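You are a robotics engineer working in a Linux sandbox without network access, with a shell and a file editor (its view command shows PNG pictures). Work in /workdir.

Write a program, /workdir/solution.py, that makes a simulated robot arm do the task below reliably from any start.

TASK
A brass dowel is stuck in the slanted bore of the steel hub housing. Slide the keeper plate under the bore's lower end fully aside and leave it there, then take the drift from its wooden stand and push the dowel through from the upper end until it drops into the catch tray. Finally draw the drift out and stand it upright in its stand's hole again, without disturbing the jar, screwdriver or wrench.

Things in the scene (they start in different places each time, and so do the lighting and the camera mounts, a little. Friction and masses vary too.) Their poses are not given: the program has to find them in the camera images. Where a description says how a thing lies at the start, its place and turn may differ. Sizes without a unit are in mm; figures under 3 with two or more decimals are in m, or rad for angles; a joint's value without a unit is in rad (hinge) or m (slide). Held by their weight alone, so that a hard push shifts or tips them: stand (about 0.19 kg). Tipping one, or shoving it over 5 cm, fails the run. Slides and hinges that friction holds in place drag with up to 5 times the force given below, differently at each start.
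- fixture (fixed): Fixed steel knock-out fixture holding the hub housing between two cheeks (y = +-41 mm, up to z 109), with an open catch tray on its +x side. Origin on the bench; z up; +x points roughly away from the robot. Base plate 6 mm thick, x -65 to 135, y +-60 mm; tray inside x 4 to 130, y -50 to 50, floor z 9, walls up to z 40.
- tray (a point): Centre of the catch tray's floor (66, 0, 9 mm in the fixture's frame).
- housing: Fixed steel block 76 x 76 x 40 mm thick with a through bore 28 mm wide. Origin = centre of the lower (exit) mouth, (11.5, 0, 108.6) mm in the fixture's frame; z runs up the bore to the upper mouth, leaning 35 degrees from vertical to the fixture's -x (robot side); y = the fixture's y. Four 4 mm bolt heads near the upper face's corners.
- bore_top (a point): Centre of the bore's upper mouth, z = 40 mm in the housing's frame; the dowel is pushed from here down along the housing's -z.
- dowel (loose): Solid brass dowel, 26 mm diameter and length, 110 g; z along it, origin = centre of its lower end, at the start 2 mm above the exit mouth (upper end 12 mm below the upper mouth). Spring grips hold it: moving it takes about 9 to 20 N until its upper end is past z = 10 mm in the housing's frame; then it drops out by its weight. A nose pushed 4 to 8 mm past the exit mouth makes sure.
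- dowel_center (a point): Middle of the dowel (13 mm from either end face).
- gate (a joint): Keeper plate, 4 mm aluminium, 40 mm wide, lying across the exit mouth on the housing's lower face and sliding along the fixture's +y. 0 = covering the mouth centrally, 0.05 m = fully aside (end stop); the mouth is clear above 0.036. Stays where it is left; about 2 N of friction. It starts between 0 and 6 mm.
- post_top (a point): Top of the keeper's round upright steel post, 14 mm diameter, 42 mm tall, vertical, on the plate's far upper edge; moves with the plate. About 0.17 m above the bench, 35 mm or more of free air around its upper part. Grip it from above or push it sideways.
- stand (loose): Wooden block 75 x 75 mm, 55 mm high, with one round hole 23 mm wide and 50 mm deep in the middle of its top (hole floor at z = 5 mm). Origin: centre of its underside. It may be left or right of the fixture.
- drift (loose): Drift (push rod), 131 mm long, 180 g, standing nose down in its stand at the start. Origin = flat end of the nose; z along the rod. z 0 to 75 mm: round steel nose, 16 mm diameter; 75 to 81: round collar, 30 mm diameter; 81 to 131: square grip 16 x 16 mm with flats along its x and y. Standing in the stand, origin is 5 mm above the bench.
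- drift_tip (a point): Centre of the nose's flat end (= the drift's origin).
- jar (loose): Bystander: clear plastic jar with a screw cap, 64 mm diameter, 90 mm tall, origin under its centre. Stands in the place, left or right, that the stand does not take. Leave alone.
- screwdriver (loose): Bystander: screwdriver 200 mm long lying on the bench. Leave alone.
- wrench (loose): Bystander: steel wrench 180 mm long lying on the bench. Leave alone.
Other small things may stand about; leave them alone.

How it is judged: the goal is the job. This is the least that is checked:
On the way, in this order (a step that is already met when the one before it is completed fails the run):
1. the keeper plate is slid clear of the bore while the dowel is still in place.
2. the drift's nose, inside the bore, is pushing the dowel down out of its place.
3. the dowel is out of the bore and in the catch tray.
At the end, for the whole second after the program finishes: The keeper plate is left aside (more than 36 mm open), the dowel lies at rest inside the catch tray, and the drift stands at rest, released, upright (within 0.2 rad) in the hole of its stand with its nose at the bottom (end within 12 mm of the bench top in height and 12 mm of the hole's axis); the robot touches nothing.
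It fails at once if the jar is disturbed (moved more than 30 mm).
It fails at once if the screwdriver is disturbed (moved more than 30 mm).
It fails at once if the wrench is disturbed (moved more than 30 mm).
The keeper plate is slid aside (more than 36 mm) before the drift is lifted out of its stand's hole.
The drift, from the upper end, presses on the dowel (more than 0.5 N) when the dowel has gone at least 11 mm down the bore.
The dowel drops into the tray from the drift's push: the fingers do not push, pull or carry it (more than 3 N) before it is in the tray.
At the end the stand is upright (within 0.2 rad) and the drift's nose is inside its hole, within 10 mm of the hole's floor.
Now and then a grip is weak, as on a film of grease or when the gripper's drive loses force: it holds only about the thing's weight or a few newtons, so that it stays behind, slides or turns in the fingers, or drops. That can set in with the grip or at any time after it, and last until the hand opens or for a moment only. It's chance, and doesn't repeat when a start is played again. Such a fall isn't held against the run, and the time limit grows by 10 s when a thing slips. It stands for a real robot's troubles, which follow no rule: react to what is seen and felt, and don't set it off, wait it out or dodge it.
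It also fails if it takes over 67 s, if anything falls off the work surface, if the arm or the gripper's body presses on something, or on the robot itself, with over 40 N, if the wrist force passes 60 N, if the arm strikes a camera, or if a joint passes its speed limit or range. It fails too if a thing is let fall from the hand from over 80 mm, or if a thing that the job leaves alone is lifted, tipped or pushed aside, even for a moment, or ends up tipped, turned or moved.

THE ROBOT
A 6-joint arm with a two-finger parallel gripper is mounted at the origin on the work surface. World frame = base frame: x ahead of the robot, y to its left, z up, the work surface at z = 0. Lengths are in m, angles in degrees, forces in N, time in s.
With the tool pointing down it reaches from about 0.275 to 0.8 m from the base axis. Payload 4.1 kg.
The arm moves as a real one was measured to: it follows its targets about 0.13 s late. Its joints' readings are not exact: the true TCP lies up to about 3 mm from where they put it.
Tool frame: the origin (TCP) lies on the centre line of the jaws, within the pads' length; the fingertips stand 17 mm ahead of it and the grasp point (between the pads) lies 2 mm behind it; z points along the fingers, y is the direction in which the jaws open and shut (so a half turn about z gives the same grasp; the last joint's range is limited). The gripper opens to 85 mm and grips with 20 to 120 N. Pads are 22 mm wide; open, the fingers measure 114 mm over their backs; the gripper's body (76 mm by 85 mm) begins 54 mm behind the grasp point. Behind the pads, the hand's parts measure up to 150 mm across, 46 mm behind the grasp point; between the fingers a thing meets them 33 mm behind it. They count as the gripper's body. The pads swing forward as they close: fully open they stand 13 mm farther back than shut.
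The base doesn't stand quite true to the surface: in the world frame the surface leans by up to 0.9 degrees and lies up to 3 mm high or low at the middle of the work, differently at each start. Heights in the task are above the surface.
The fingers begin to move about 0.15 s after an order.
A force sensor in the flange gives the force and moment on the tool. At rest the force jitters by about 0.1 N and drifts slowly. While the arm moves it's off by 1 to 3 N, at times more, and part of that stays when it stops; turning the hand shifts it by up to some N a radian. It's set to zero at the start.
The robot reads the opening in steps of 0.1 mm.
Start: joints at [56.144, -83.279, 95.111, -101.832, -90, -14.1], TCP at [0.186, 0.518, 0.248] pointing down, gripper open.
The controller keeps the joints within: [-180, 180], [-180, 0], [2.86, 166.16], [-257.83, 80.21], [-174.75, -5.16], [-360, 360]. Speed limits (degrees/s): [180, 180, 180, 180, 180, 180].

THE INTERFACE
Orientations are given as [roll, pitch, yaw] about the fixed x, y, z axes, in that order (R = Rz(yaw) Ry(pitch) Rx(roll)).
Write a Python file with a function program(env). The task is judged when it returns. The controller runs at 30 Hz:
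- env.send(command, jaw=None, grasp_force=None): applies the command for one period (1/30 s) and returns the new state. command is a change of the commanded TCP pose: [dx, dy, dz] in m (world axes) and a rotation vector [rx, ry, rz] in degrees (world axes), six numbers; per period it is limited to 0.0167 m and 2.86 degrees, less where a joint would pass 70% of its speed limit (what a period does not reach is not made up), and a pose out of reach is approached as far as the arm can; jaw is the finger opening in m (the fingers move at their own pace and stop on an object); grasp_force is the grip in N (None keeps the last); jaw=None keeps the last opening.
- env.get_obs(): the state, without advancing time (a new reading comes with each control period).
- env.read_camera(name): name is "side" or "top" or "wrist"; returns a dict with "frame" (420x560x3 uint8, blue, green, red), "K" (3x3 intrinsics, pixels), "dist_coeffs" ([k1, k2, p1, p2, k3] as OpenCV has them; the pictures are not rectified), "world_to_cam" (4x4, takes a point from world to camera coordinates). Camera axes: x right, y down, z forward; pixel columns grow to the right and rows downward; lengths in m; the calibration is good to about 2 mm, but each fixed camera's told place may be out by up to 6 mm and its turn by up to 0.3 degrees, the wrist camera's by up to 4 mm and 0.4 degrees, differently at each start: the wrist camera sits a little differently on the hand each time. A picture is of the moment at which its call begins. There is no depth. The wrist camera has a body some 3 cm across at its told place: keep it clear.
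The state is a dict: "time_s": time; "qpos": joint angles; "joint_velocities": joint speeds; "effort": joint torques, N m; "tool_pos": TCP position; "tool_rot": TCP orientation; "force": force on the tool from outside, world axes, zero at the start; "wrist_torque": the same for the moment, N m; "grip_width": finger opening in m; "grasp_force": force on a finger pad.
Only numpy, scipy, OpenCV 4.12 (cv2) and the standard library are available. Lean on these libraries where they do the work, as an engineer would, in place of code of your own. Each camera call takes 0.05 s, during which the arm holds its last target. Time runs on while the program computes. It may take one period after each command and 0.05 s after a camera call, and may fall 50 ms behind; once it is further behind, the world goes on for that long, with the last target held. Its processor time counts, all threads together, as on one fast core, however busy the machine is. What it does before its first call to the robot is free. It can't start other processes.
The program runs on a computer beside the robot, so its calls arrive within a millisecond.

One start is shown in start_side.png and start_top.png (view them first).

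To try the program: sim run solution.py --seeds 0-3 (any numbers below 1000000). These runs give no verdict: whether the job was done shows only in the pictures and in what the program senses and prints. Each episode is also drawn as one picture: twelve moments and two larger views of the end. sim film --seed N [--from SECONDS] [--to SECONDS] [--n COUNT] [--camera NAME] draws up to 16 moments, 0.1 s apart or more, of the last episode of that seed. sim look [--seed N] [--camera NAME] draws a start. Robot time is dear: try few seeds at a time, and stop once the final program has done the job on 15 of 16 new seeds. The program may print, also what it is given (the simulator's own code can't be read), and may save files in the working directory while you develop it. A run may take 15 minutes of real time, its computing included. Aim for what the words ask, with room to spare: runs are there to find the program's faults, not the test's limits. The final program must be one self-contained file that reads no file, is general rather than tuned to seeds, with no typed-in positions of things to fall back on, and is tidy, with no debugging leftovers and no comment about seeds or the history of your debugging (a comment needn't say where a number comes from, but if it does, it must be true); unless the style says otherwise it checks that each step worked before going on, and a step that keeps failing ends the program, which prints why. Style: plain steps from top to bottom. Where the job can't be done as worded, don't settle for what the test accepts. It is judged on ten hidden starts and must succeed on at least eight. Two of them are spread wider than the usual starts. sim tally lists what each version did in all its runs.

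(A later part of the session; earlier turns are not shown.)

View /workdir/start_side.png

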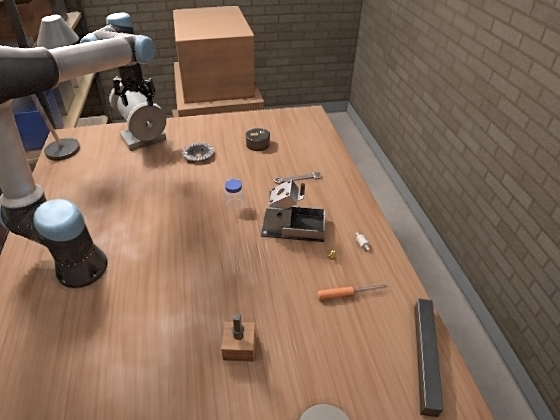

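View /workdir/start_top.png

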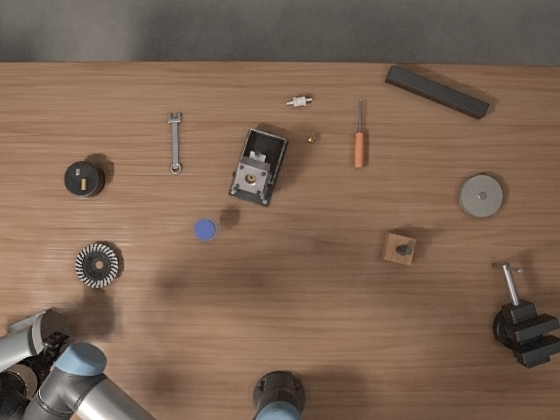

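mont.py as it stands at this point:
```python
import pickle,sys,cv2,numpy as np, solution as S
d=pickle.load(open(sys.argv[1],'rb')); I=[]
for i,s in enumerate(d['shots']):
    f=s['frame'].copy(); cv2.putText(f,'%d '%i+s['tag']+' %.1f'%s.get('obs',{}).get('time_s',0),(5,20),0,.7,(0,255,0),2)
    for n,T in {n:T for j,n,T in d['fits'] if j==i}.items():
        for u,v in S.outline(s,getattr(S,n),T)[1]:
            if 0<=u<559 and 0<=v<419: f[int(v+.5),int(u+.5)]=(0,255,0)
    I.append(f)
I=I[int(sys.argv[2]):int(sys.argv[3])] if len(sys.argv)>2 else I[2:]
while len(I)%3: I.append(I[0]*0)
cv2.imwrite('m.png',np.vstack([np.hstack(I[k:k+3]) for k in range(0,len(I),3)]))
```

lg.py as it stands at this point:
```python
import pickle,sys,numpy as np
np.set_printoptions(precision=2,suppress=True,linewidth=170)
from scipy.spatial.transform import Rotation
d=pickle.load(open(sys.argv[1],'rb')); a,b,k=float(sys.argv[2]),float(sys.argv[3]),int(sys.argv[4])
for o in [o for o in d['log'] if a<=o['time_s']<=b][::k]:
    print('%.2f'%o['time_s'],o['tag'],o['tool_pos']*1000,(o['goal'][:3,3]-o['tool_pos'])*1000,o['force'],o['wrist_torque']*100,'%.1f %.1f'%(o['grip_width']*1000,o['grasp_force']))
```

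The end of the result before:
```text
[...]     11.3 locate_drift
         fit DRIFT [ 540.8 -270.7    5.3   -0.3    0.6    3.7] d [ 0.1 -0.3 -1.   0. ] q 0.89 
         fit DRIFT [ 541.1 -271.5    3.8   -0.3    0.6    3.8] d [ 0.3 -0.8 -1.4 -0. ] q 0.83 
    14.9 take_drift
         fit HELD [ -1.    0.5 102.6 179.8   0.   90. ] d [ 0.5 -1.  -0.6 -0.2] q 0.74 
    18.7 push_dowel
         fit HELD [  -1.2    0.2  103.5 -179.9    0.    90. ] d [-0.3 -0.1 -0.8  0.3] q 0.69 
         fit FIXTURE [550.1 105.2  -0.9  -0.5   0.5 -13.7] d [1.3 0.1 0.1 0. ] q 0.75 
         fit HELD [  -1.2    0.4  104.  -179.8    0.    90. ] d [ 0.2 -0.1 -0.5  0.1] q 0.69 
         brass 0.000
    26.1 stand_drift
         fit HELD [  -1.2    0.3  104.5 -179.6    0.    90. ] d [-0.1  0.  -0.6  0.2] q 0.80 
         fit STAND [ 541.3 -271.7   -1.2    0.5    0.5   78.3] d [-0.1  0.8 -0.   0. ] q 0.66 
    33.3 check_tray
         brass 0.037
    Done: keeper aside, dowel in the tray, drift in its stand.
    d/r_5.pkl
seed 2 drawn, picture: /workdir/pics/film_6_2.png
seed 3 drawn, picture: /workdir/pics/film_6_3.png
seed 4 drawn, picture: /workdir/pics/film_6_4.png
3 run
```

```bash
cd /workdir; python3 mont.py d/r_4.pkl; python3 lg.py d/r_4.pkl 8.3 10.8 3;  python3 lg.py d/r_4.pkl 23.2 24.8 2; python3 lg.py d/r_4.pkl 31.8 33.2 3
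```

View /workdir/m.png

```text
8.30 slide_keeper [638.75 -58.21 170.58] [-638.75   58.21 -170.58] [-4.69 -6.41  1.9 ] [-214.06   95.06    5.82] 12.4 44.4
8.40 slide_keeper [639.28 -56.09 170.61] [-639.28   56.09 -170.61] [-4.24 -6.8   1.98] [-209.85  101.96    6.54] 12.4 44.4
8.50 slide_keeper [640.19 -52.45 170.64] [-640.19   52.45 -170.64] [-4.45 -8.12  1.61] [-208.95  104.73    6.27] 12.4 44.4
8.60 slide_keeper [641.33 -47.79 170.69] [-641.33   47.79 -170.69] [-4.26 -7.45  1.59] [-208.86  108.08    5.39] 12.4 44.4
8.70 slide_keeper [642.61 -42.47 170.73] [-642.61   42.47 -170.73] [-5.28 -7.23  2.13] [-206.54  117.07    5.73] 12.4 44.4
8.80 slide_keeper [643.98 -36.88 170.78] [-643.98   36.88 -170.78] [-4.61 -7.74  3.61] [-204.42  116.27    3.87] 12.4 44.4
8.90 slide_keeper [645.32 -31.45 170.84] [-645.32   31.45 -170.84] [-4.56 -6.57  2.84] [-205.87  117.01    4.48] 12.4 44.5
9.00 slide_keeper [646.53 -26.54 170.89] [-646.53   26.54 -170.89] [-6.05 -6.84  3.53] [-204.21  114.61    3.18] 12.4 44.5
9.10 slide_keeper [647.52 -22.51 170.94] [-647.52   22.51 -170.94] [-5.2  -6.54  3.77] [-203.03  112.95    4.28] 12.4 44.5
9.20 slide_keeper [648.24 -19.65 170.98] [-648.24   19.65 -170.98] [-4.85 -6.8   2.6 ] [-204.85  103.73    4.04] 12.4 44.6
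9.30 slide_keeper [648.62 -18.13 170.99] [-648.62   18.13 -170.99] [-4.65 -7.33  3.13] [-205.66  102.93    4.56] 12.4 44.6
9.40 slide_keeper [648.84 -17.23 171.01] [-648.84   17.23 -171.01] [-5.04 -6.69  3.77] [-205.74  102.71    5.42] 12.4 44.6
9.50 slide_keeper [649.06 -16.35 171.02] [-649.06   16.35 -171.02] [-4.85 -7.3   3.53] [-205.89  103.26    4.79] 12.4 44.6
9.60 slide_keeper [649.28 -15.48 171.03] [-649.28   15.48 -171.03] [-5.1  -7.54  3.68] [-206.37  103.24    5.64] 12.4 44.6
9.70 slide_keeper [649.49 -14.6  171.03] [-649.49   14.6  -171.03] [-4.76 -7.07  4.19] [-205.52  104.25    6.2 ] 12.4 44.6
9.80 slide_keeper [649.7  -13.74 171.05] [-649.7    13.74 -171.05] [-4.91 -7.09  3.91] [-205.43  103.86    5.77] 12.4 44.6
9.90 slide_keeper [649.92 -12.86 171.06] [-649.92   12.86 -171.06] [-5.   -7.04  3.24] [-206.11  104.84    6.04] 12.4 44.6
10.00 slide_keeper [650.13 -11.97 171.06] [-650.13   11.97 -171.06] [-5.15 -7.08  3.95] [-205.64  105.      5.17] 12.4 44.6
10.10 slide_keeper [650.34 -11.11 171.07] [-650.34   11.11 -171.07] [-4.66 -7.01  3.04] [-206.18  105.99    5.43] 12.4 44.6
10.20 slide_keeper [650.55 -10.27 171.07] [-650.55   10.27 -171.07] [-5.71 -9.86  3.74] [-272.61  125.81    6.06] 12.4 44.6
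10.30 slide_keeper [650.63 -10.03 171.07] [-650.63   10.03 -171.07] [ -7.55 -15.02   3.76] [-403.64  185.07    7.23] 12.4 44.8
10.40 slide_keeper [650.68  -9.93 171.08] [-650.68    9.93 -171.08] [ -9.2  -16.94   4.17] [-459.74  215.1     8.25] 12.4 44.9
10.50 slide_keeper [650.99  -8.17 170.83] [-650.99    8.17 -170.83] [-1.45  1.47 -0.28] [ 3.59 -2.26  2.1 ] 23.2 0.0
10.60 slide_keeper [651.03  -7.68 170.77] [-651.03    7.68 -170.77] [-1.44  0.9   0.02] [-1.65 -0.83  2.45] 38.2 0.0
10.70 slide_keeper [651.04  -7.61 170.76] [-651.04    7.61 -170.76] [-0.5   1.27 -0.28] [-2.24 -0.5   2.02] 45.0 0.0
10.80 slide_keeper [651.04  -7.59 170.75] [-651.04    7.59 -170.75] [-0.96  1.03  0.17] [-1.23 -1.07  1.59] 45.0 0.0
23.23 push_dowel [518.67 -29.7  221.  ] [-518.67   29.7  -221.  ] [-0.34 -0.04 -0.49] [ 26.78 118.67   1.04] 14.7 100.0
23.29 push_dowel [519.73 -29.95 219.43] [-519.73   29.95 -219.43] [-1.43  0.07 -0.07] [ 26.69 116.23   1.45] 14.7 100.0
23.36 push_dowel [520.84 -30.21 217.77] [-520.84   30.21 -217.77] [-0.58  1.05 -0.66] [ 24.52 117.03   1.62] 14.7 100.0
23.43 push_dowel [522.01 -30.48 216.05] [-522.01   30.48 -216.05] [-0.93 -0.53 -0.26] [ 27.15 116.9   -0.15] 14.7 100.0
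23.49 push_dowel [523.24 -30.77 214.29] [-523.24   30.77 -214.29] [-5.15  0.09  4.91] [ 29.56 140.36  -1.84] 14.8 100.9
23.56 push_dowel [524.53 -31.07 212.7 ] [-524.53   31.07 -212.7 ] [-4.61  1.01  4.46] [ 34.36 153.7    1.31] 14.8 100.9
23.62 push_dowel [525.81 -31.36 210.9 ] [-525.81   31.36 -210.9 ] [-4.69  1.63  4.  ] [ 32.94 145.36   1.27] 14.8 100.9
23.69 push_dowel [527.11 -31.66 209.05] [-527.11   31.66 -209.05] [-5.17  0.87  5.08] [ 33.48 139.82   0.76] 14.8 100.9
23.76 push_dowel [528.4  -31.96 207.17] [-528.4    31.96 -207.17] [-5.46  1.46  4.86] [ 33.21 137.42   1.56] 14.8 100.9
23.82 push_dowel [529.68 -32.26 205.27] [-529.68   32.26 -205.27] [-4.67  0.46  5.47] [ 33.65 137.97   2.16] 14.8 100.9
23.89 push_dowel [530.95 -32.56 203.41] [-530.95   32.56 -203.41] [-4.5   1.3   4.97] [ 32.66 137.77   2.91] 14.8 100.9
23.96 push_dowel [532.19 -32.85 201.55] [-532.19   32.85 -201.55] [-4.85  1.1   4.3 ] [ 33.27 137.53   3.56] 14.8 100.9
24.02 push_dowel [533.36 -33.13 199.64] [-533.36   33.13 -199.64] [-1.43  0.21 -1.31] [ 25.43 121.03   1.53] 14.7 100.1
24.09 push_dowel [534.45 -33.4  197.67] [-534.45   33.4  -197.67] [-0.67  0.24 -0.46] [ 26.65 118.13   0.84] 14.7 100.1
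24.16 push_dowel [535.57 -33.67 195.98] [-535.57   33.67 -195.98] [-0.25  0.27 -0.93] [ 27.2  118.52   1.6 ] 14.7 100.1
24.23 push_dowel [536.62 -33.92 194.4 ] [-536.62   33.92 -194.4 ] [ 0.3  -0.1   0.13] [ 26.11 119.59   1.65] 14.7 100.1
24.29 push_dowel [537.62 -34.15 192.93] [-537.62   34.15 -192.93] [-1.32 -0.08 -0.84] [ 27.77 117.76   1.54] 14.7 100.1
24.36 push_dowel [538.53 -34.36 191.57] [-538.53   34.36 -191.57] [-0.8  -0.29 -0.86] [ 27.54 117.6    0.66] 14.7 100.1
24.43 push_dowel [539.37 -34.56 190.33] [-539.37   34.56 -190.33] [-1.03 -0.17 -0.5 ] [ 27.09 117.67   0.78] 14.7 100.1
24.49 push_dowel [540.12 -34.73 189.21] [-540.12   34.73 -189.21] [-0.27 -0.23 -0.62] [ 25.92 119.16   1.06] 14.7 100.1
24.56 push_dowel [540.78 -34.89 188.27] [-540.78   34.89 -188.27] [ 0.08 -0.7  -0.04] [ 27.13 118.07   1.09] 14.7 100.1
24.62 push_dowel [541.33 -35.02 187.45] [-541.33   35.02 -187.45] [-0.11 -0.4  -0.35] [ 27.49 116.93   0.62] 14.7 100.1
24.69 push_dowel [541.79 -35.12 186.74] [-541.79   35.12 -186.74] [-0.51 -0.93 -0.73] [ 27.27 118.5    0.93] 14.7 100.1
24.76 push_dowel [542.15 -35.22 186.22] [-542.15   35.22 -186.22] [-1.13 -0.04 -0.93] [ 26.45 117.55   0.6 ] 14.7 100.1
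31.81 stand_drift [479.67 366.82 116.03] [-479.67 -366.82 -116.03] [ 0.4  -0.45 -1.44] [-1.82 -0.67 -0.75] 14.7 99.9
31.91 stand_drift [479.73 366.86 115.03] [-479.73 -366.86 -115.03] [-0.44  0.19 -1.59] [-0.46 -1.89 -0.99] 14.7 99.9
32.01 stand_drift [479.75 366.88 113.65] [-479.75 -366.88 -113.65] [-0.56  0.08 -1.57] [ 0.84 -0.9  -1.37] 14.7 99.9
32.11 stand_drift [479.72 366.88 111.92] [-479.72 -366.88 -111.92] [ 0.25 -1.16 -2.25] [ 0.25 -0.43 -0.92] 14.7 99.9
32.21 stand_drift [479.92 367.07 111.06] [-479.92 -367.07 -111.06] [-4.14 -1.73 13.52] [-44.99 142.36   0.07] 14.8 102.0
32.31 stand_drift [479.9  367.03 111.2 ] [-479.9  -367.03 -111.2 ] [-0.92 -0.78  3.67] [-20.93  36.04  -0.37] 14.8 100.7
32.41 stand_drift [479.87 366.99 111.23] [-479.87 -366.99 -111.23] [-0.71 -0.96  2.01] [-9.11 17.01  0.23] 14.8 100.5
32.51 stand_drift [479.87 366.99 111.23] [-479.87 -366.99 -111.23] [-0.69 -0.91  1.51] [-8.   12.83 -0.7 ] 14.8 100.5
32.61 stand_drift [479.82 366.97 111.13] [-479.82 -366.97 -111.13] [-0.2  -0.55  0.27] [-1.55 -0.32 -1.36] 20.7 0.0
32.71 stand_drift [479.82 366.97 111.1 ] [-479.82 -366.97 -111.1 ] [-0.13 -0.66  0.35] [-0.61 -0.9  -0.56] 35.5 0.0
32.81 stand_drift [479.82 366.97 111.1 ] [-479.82 -366.97 -111.1 ] [-0.03 -0.42 -0.2 ] [-0.83 -0.62 -0.49] 45.0 0.0
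32.91 stand_drift [479.82 366.97 111.1 ] [-479.82 -366.97 -111.1 ] [-0.32 -0.67  0.14] [-0.68 -0.18 -0.19] 45.0 0.0
33.01 stand_drift [479.79 366.95 111.17] [-479.79 -366.95 -111.17] [ 0.23 -1.11 -0.5 ] [-0.62 -0.73 -1.26] 45.0 0.0
33.11 stand_drift [479.65 366.83 114.6 ] [-479.65 -366.83 -114.6 ] [-0.47 -0.7  -2.1 ] [ 0.25  0.21 -1.21] 45.0 0.0
```

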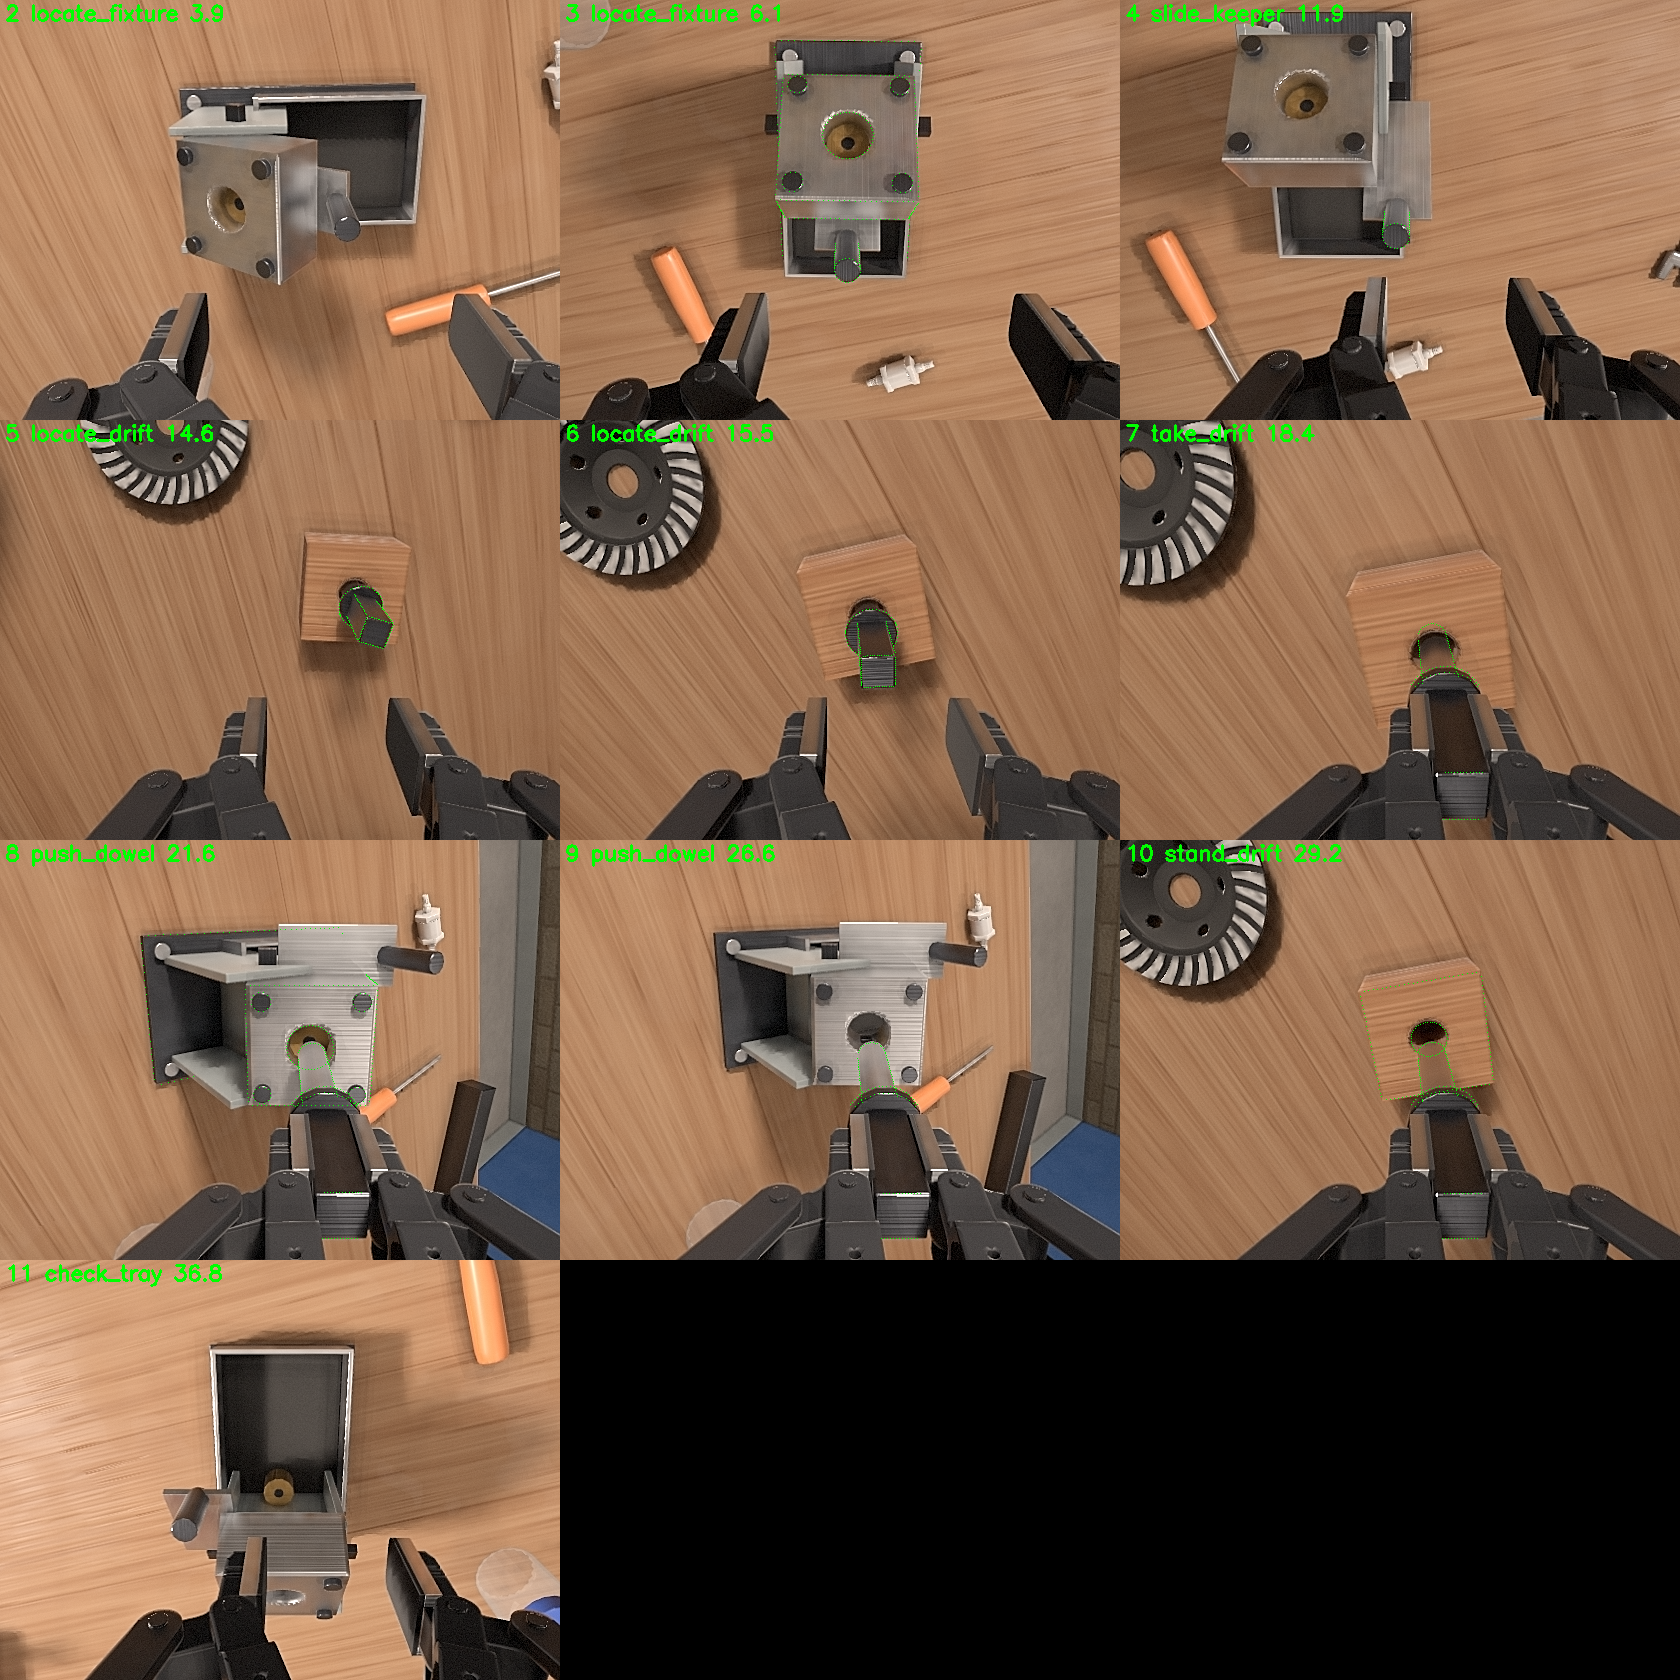

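```bash
cd /workdir; python3 lg.py d/r_4.pkl 16.4 18.0 2; python3 lg.py d/r_5.pkl 16 17.2 3; python3 lg.py d/r_5.pkl 31.2 32.4 3;  python3 lg.py d/r_3.pkl 16.5 17.4 3; python3 lg.py d/r_3.pkl 31.0 32.2 3
```

```text
16.43 take_drift [479.69 366.54 145.5 ] [-479.69 -366.54 -145.5 ] [0.68 0.   0.5 ] [-1.24 -0.76  0.57] 45.0 0.0
16.49 take_drift [479.67 366.57 139.32] [-479.67 -366.57 -139.32] [ 0.32 -1.87  0.21] [-1.33 -1.76 -1.23] 45.0 0.0
16.56 take_drift [479.64 366.6  132.87] [-479.64 -366.6  -132.87] [-0.39 -1.09  0.61] [-1.68 -1.79 -0.18] 45.0 0.0
16.62 take_drift [479.6  366.63 126.52] [-479.6  -366.63 -126.52] [-0.53  0.03 -0.68] [ 0.23 -0.3  -0.77] 45.0 0.0
16.69 take_drift [479.56 366.65 120.65] [-479.56 -366.65 -120.65] [-0.78 -0.76 -0.55] [-0.39 -0.48 -1.33] 45.0 0.0
16.76 take_drift [479.51 366.67 115.57] [-479.51 -366.67 -115.57] [-1.37 -1.81  0.22] [-0.13 -1.54 -2.31] 45.0 0.0
16.82 take_drift [479.48 366.68 111.62] [-479.48 -366.68 -111.62] [-1.16 -0.75  0.42] [-1.07 -1.35 -1.79] 45.0 0.0
16.89 take_drift [479.48 366.69 109.02] [-479.48 -366.69 -109.02] [-0.69 -1.33  0.65] [-0.9  -1.88 -2.07] 45.0 0.0
16.96 take_drift [479.46 366.69 107.73] [-479.46 -366.69 -107.73] [ 0.03 -0.38  0.2 ] [-0.57 -0.55 -0.59] 45.0 0.0
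17.02 take_drift [479.48 366.71 107.3 ] [-479.48 -366.71 -107.3 ] [ 0.29 -0.6  -0.5 ] [-0.16  0.89  0.1 ] 45.0 0.0
17.09 take_drift [479.51 366.73 107.17] [-479.51 -366.73 -107.17] [ 0.05 -0.69 -0.07] [ 0.2  -0.02 -0.97] 45.0 0.0
17.16 take_drift [479.52 366.74 107.13] [-479.52 -366.74 -107.13] [-0.05 -0.64 -0.13] [-0.44 -0.51 -0.97] 45.0 0.0
17.23 take_drift [479.52 366.74 107.12] [-479.52 -366.74 -107.12] [ 0.11 -0.26 -0.19] [-0.78  0.38 -0.37] 45.0 0.0
17.29 take_drift [479.53 366.74 107.12] [-479.53 -366.74 -107.12] [-0.01 -0.41 -0.48] [ 0.07 -0.08 -0.49] 43.7 0.0
17.36 take_drift [479.52 366.74 107.11] [-479.52 -366.74 -107.11] [-0.25 -0.54  0.05] [-0.31 -0.53 -0.12] 34.2 0.0
17.43 take_drift [479.52 366.74 107.11] [-479.52 -366.74 -107.11] [-0.39 -0.73 -0.42] [-0.27 -1.07 -0.84] 24.3 0.0
17.49 take_drift [479.55 366.76 107.15] [-479.55 -366.76 -107.15] [-0.04 -0.42  7.59] [ 6.69 27.99 -1.07] 14.9 80.2
17.56 take_drift [479.61 366.8  107.3 ] [-479.61 -366.8  -107.3 ] [-0.   -0.64  2.14] [ 1.56  1.71 -0.63] 14.8 98.1
17.62 take_drift [479.61 366.8  107.29] [-479.61 -366.8  -107.29] [-0.06 -0.75  1.77] [ 2.32  1.84 -1.39] 14.8 98.1
17.69 take_drift [479.61 366.79 107.29] [-479.61 -366.79 -107.29] [-0.12 -0.82  1.79] [ 1.71  2.54 -0.92] 14.8 98.1
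17.76 take_drift [479.5  366.73 107.42] [-479.5  -366.73 -107.42] [ 0.19 -0.55 -2.07] [-0.43  0.47 -0.93] 15.4 52.1
17.82 take_drift [479.36 366.63 108.72] [-479.36 -366.63 -108.72] [ 0.41 -0.02 -2.  ] [-1.25  0.34 -0.49] 15.8 12.6
17.89 take_drift [479.37 366.6  112.09] [-479.37 -366.6  -112.09] [-0.41 -0.62 -3.35] [-1.5   3.25 -0.47] 14.7 99.5
17.96 take_drift [479.41 366.58 116.96] [-479.41 -366.58 -116.96] [-0.33 -0.76 -2.36] [-0.62 -0.56  0.12] 14.7 99.5
16.01 take_drift [ 542.41 -270.81  122.22] [-542.41  270.81 -122.22] [ 1.59 -1.73 -0.09] [-1.99 -8.14  1.43] 45.0 0.0
16.11 take_drift [ 542.29 -270.82  114.29] [-542.29  270.82 -114.29] [ 1.38 -0.37 -0.53] [ 0.28 -5.32  0.4 ] 45.0 0.0
16.21 take_drift [ 542.23 -270.88  108.91] [-542.23  270.88 -108.91] [-0.16 -0.09 -0.11] [-1.44 -3.86  0.64] 45.0 0.0
16.31 take_drift [ 542.15 -270.84  106.44] [-542.15  270.84 -106.44] [ 1.13 -1.33 -0.37] [-3.32 -5.71 -0.25] 45.0 0.0
16.41 take_drift [ 542.19 -270.87  105.93] [-542.19  270.87 -105.93] [ 1.02 -0.84  0.52] [-3.26 -3.94  0.67] 45.0 0.0
16.51 take_drift [ 542.21 -270.88  105.86] [-542.21  270.88 -105.86] [ 1.02 -0.8   0.71] [-1.94 -5.91  0.56] 45.0 0.0
16.61 take_drift [ 542.21 -270.89  105.83] [-542.21  270.89 -105.83] [ 1.27 -0.78  0.71] [-1.3  -5.65  0.85] 45.0 0.0
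16.71 take_drift [ 542.22 -270.89  105.85] [-542.22  270.89 -105.85] [ 1.42 -0.66  0.87] [-2.32 -6.79  0.4 ] 34.2 0.0
16.81 take_drift [ 542.72 -271.41  106.92] [-542.72  271.41 -106.92] [ 0.87 -2.67  8.08] [-29.27  -5.88   1.47] 19.2 3.2
16.91 take_drift [ 542.84 -271.4   107.19] [-542.84  271.4  -107.19] [ 1.   -0.89 13.91] [-1.5   5.28 -0.11] 14.8 101.6
17.01 take_drift [ 542.84 -271.4   107.19] [-542.84  271.4  -107.19] [ 0.86 -0.67 14.06] [-2.48  3.66  1.7 ] 14.8 101.6
17.11 take_drift [ 542.76 -271.33  107.31] [-542.76  271.33 -107.31] [ 2.21 -1.79  6.4 ] [-36.09 -49.75   2.11] 14.8 100.7
31.23 stand_drift [ 541.96 -268.95  115.88] [-541.96  268.95 -115.88] [ 1.68 -0.6  -1.53] [ 0.08 -8.32  0.03] 14.8 100.6
31.32 stand_drift [ 541.96 -268.98  114.36] [-541.96  268.98 -114.36] [ 1.12 -0.62 -1.16] [ 1.14 -7.72  1.18] 14.8 100.6
31.43 stand_drift [ 541.99 -269.02  113.3 ] [-541.99  269.02 -113.3 ] [ 1.7  -0.36 -1.25] [ 1.47 -7.55  0.43] 14.8 100.6
31.52 stand_drift [ 541.99 -269.02  111.74] [-541.99  269.02 -111.74] [ 1.2 -1.  -1.2] [-0.38 -5.34 -0.41] 14.8 100.6
31.62 stand_drift [ 541.95 -269.02  110.02] [-541.95  269.02 -110.02] [ 1.27 -0.47 -1.1 ] [ 0.61 -6.13  1.1 ] 14.8 100.6
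31.73 stand_drift [ 541.92 -269.02  108.76] [-541.92  269.02 -108.76] [ 1.27  0.03 -1.82] [ 0.43 -6.78  1.66] 14.8 100.6
31.82 stand_drift [ 541.91 -269.02  108.29] [-541.91  269.02 -108.29] [ 1.36 -0.9  -1.35] [-0.   -5.57  0.29] 14.8 100.6
31.93 stand_drift [ 541.93 -269.03  108.21] [-541.93  269.03 -108.21] [ 1.01 -0.99 -1.6 ] [-0.63 -6.79  0.45] 14.8 100.6
32.02 stand_drift [ 541.93 -269.04  108.2 ] [-541.93  269.04 -108.2 ] [ 1.19 -0.31 -1.32] [-0.85 -5.65  0.47] 14.8 100.6
32.12 stand_drift [ 541.93 -269.04  108.19] [-541.93  269.04 -108.19] [ 1.07 -1.   -1.  ] [-1.94 -5.04  0.19] 16.1 13.8
32.23 stand_drift [ 542.01 -269.1   108.35] [-542.01  269.1  -108.35] [ 0.91 -0.87  0.23] [ 0.3  -4.93  0.5 ] 30.5 0.0
32.33 stand_drift [ 542.02 -269.1   108.37] [-542.02  269.1  -108.37] [ 1.25 -0.34 -0.18] [-0.32 -4.56  0.56] 44.4 0.0
16.51 take_drift [509.39 208.74 115.03] [-509.39 -208.74 -115.03] [-1.07 -0.89 -0.13] [-0.07  1.96  0.64] 45.0 0.0
16.61 take_drift [509.39 208.73 108.7 ] [-509.39 -208.73 -108.7 ] [-0.24 -0.06 -0.16] [-0.03  1.34  0.12] 45.0 0.0
16.71 take_drift [509.39 208.73 105.28] [-509.39 -208.73 -105.28] [ 0.02 -1.4  -0.31] [-1.59  2.2  -0.58] 45.0 0.0
16.81 take_drift [509.43 208.73 104.34] [-509.43 -208.73 -104.34] [-0.79 -0.91 -0.95] [-2.19  1.95  0.46] 45.0 0.0
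16.91 take_drift [509.46 208.74 104.17] [-509.46 -208.74 -104.17] [-0.33 -0.34 -0.65] [-1.11  2.18  0.12] 45.0 0.0
17.01 take_drift [509.47 208.74 104.15] [-509.47 -208.74 -104.15] [-0.83 -0.54 -0.08] [-1.09  3.14  0.98] 45.0 0.0
17.11 take_drift [509.48 208.75 104.15] [-509.48 -208.75 -104.15] [-0.3  -0.37 -0.65] [-1.22  2.78  0.27] 39.1 0.0
17.21 take_drift [509.47 208.74 104.14] [-509.47 -208.74 -104.14] [-0.37 -0.76 -0.61] [ 0.2   2.38 -0.1 ] 24.3 0.0
17.31 take_drift [509.62 208.75 104.33] [-509.62 -208.75 -104.33] [-0.31 -0.77  1.57] [-8.87  4.95 -0.96] 14.8 98.1
31.02 stand_drift [510.1  210.9  112.76] [-510.1  -210.9  -112.76] [ 0.09 -0.19 -2.59] [ 0.34  0.42 -0.8 ] 14.8 97.5
31.12 stand_drift [510.13 210.91 111.21] [-510.13 -210.91 -111.21] [ 0.16 -0.53 -2.31] [ 0.18 -0.27 -0.4 ] 14.8 97.5
31.23 stand_drift [510.19 210.92 110.15] [-510.19 -210.92 -110.15] [ 0.24 -0.68 -2.13] [ 0.59 -0.32 -1.29] 14.8 97.5
31.32 stand_drift [510.22 210.91 108.6 ] [-510.22 -210.91 -108.6 ] [ 0.43 -1.09 -2.01] [ 0.64  0.14 -0.78] 14.8 97.5
31.43 stand_drift [510.21 210.91 106.88] [-510.21 -210.91 -106.88] [ 0.   -0.51 -1.95] [0.64 0.22 0.39] 14.8 97.5
31.52 stand_drift [510.19 210.9  105.61] [-510.19 -210.9  -105.61] [ 0.22  0.79 -2.64] [ 1.18 -0.41 -0.08] 14.8 97.5
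31.62 stand_drift [510.2  210.91 105.15] [-510.2  -210.91 -105.15] [ 0.04 -0.35 -2.21] [ 0.04 -0.29 -0.56] 14.8 97.5
31.73 stand_drift [510.21 210.91 105.06] [-510.21 -210.91 -105.06] [ 0.51 -0.46 -1.96] [ 1.77 -0.22 -0.55] 14.8 97.5
31.82 stand_drift [510.22 210.92 105.05] [-510.22 -210.92 -105.05] [ 0.03 -0.75 -2.22] [0.43 0.62 0.04] 14.8 97.5
31.93 stand_drift [510.22 210.91 105.05] [-510.22 -210.91 -105.05] [-0.33 -0.4  -1.54] [ 1.06  4.37 -0.5 ] 16.1 2.6
32.02 stand_drift [510.32 210.92 105.18] [-510.32 -210.92 -105.18] [ 0.3  -0.31 -0.06] [-0.34  1.11 -0.67] 30.5 0.0
32.12 stand_drift [510.33 210.93 105.2 ] [-510.33 -210.93 -105.2 ] [ 0.26 -0.68 -0.22] [ 0.54 -0.36 -0.85] 44.4 0.0
```

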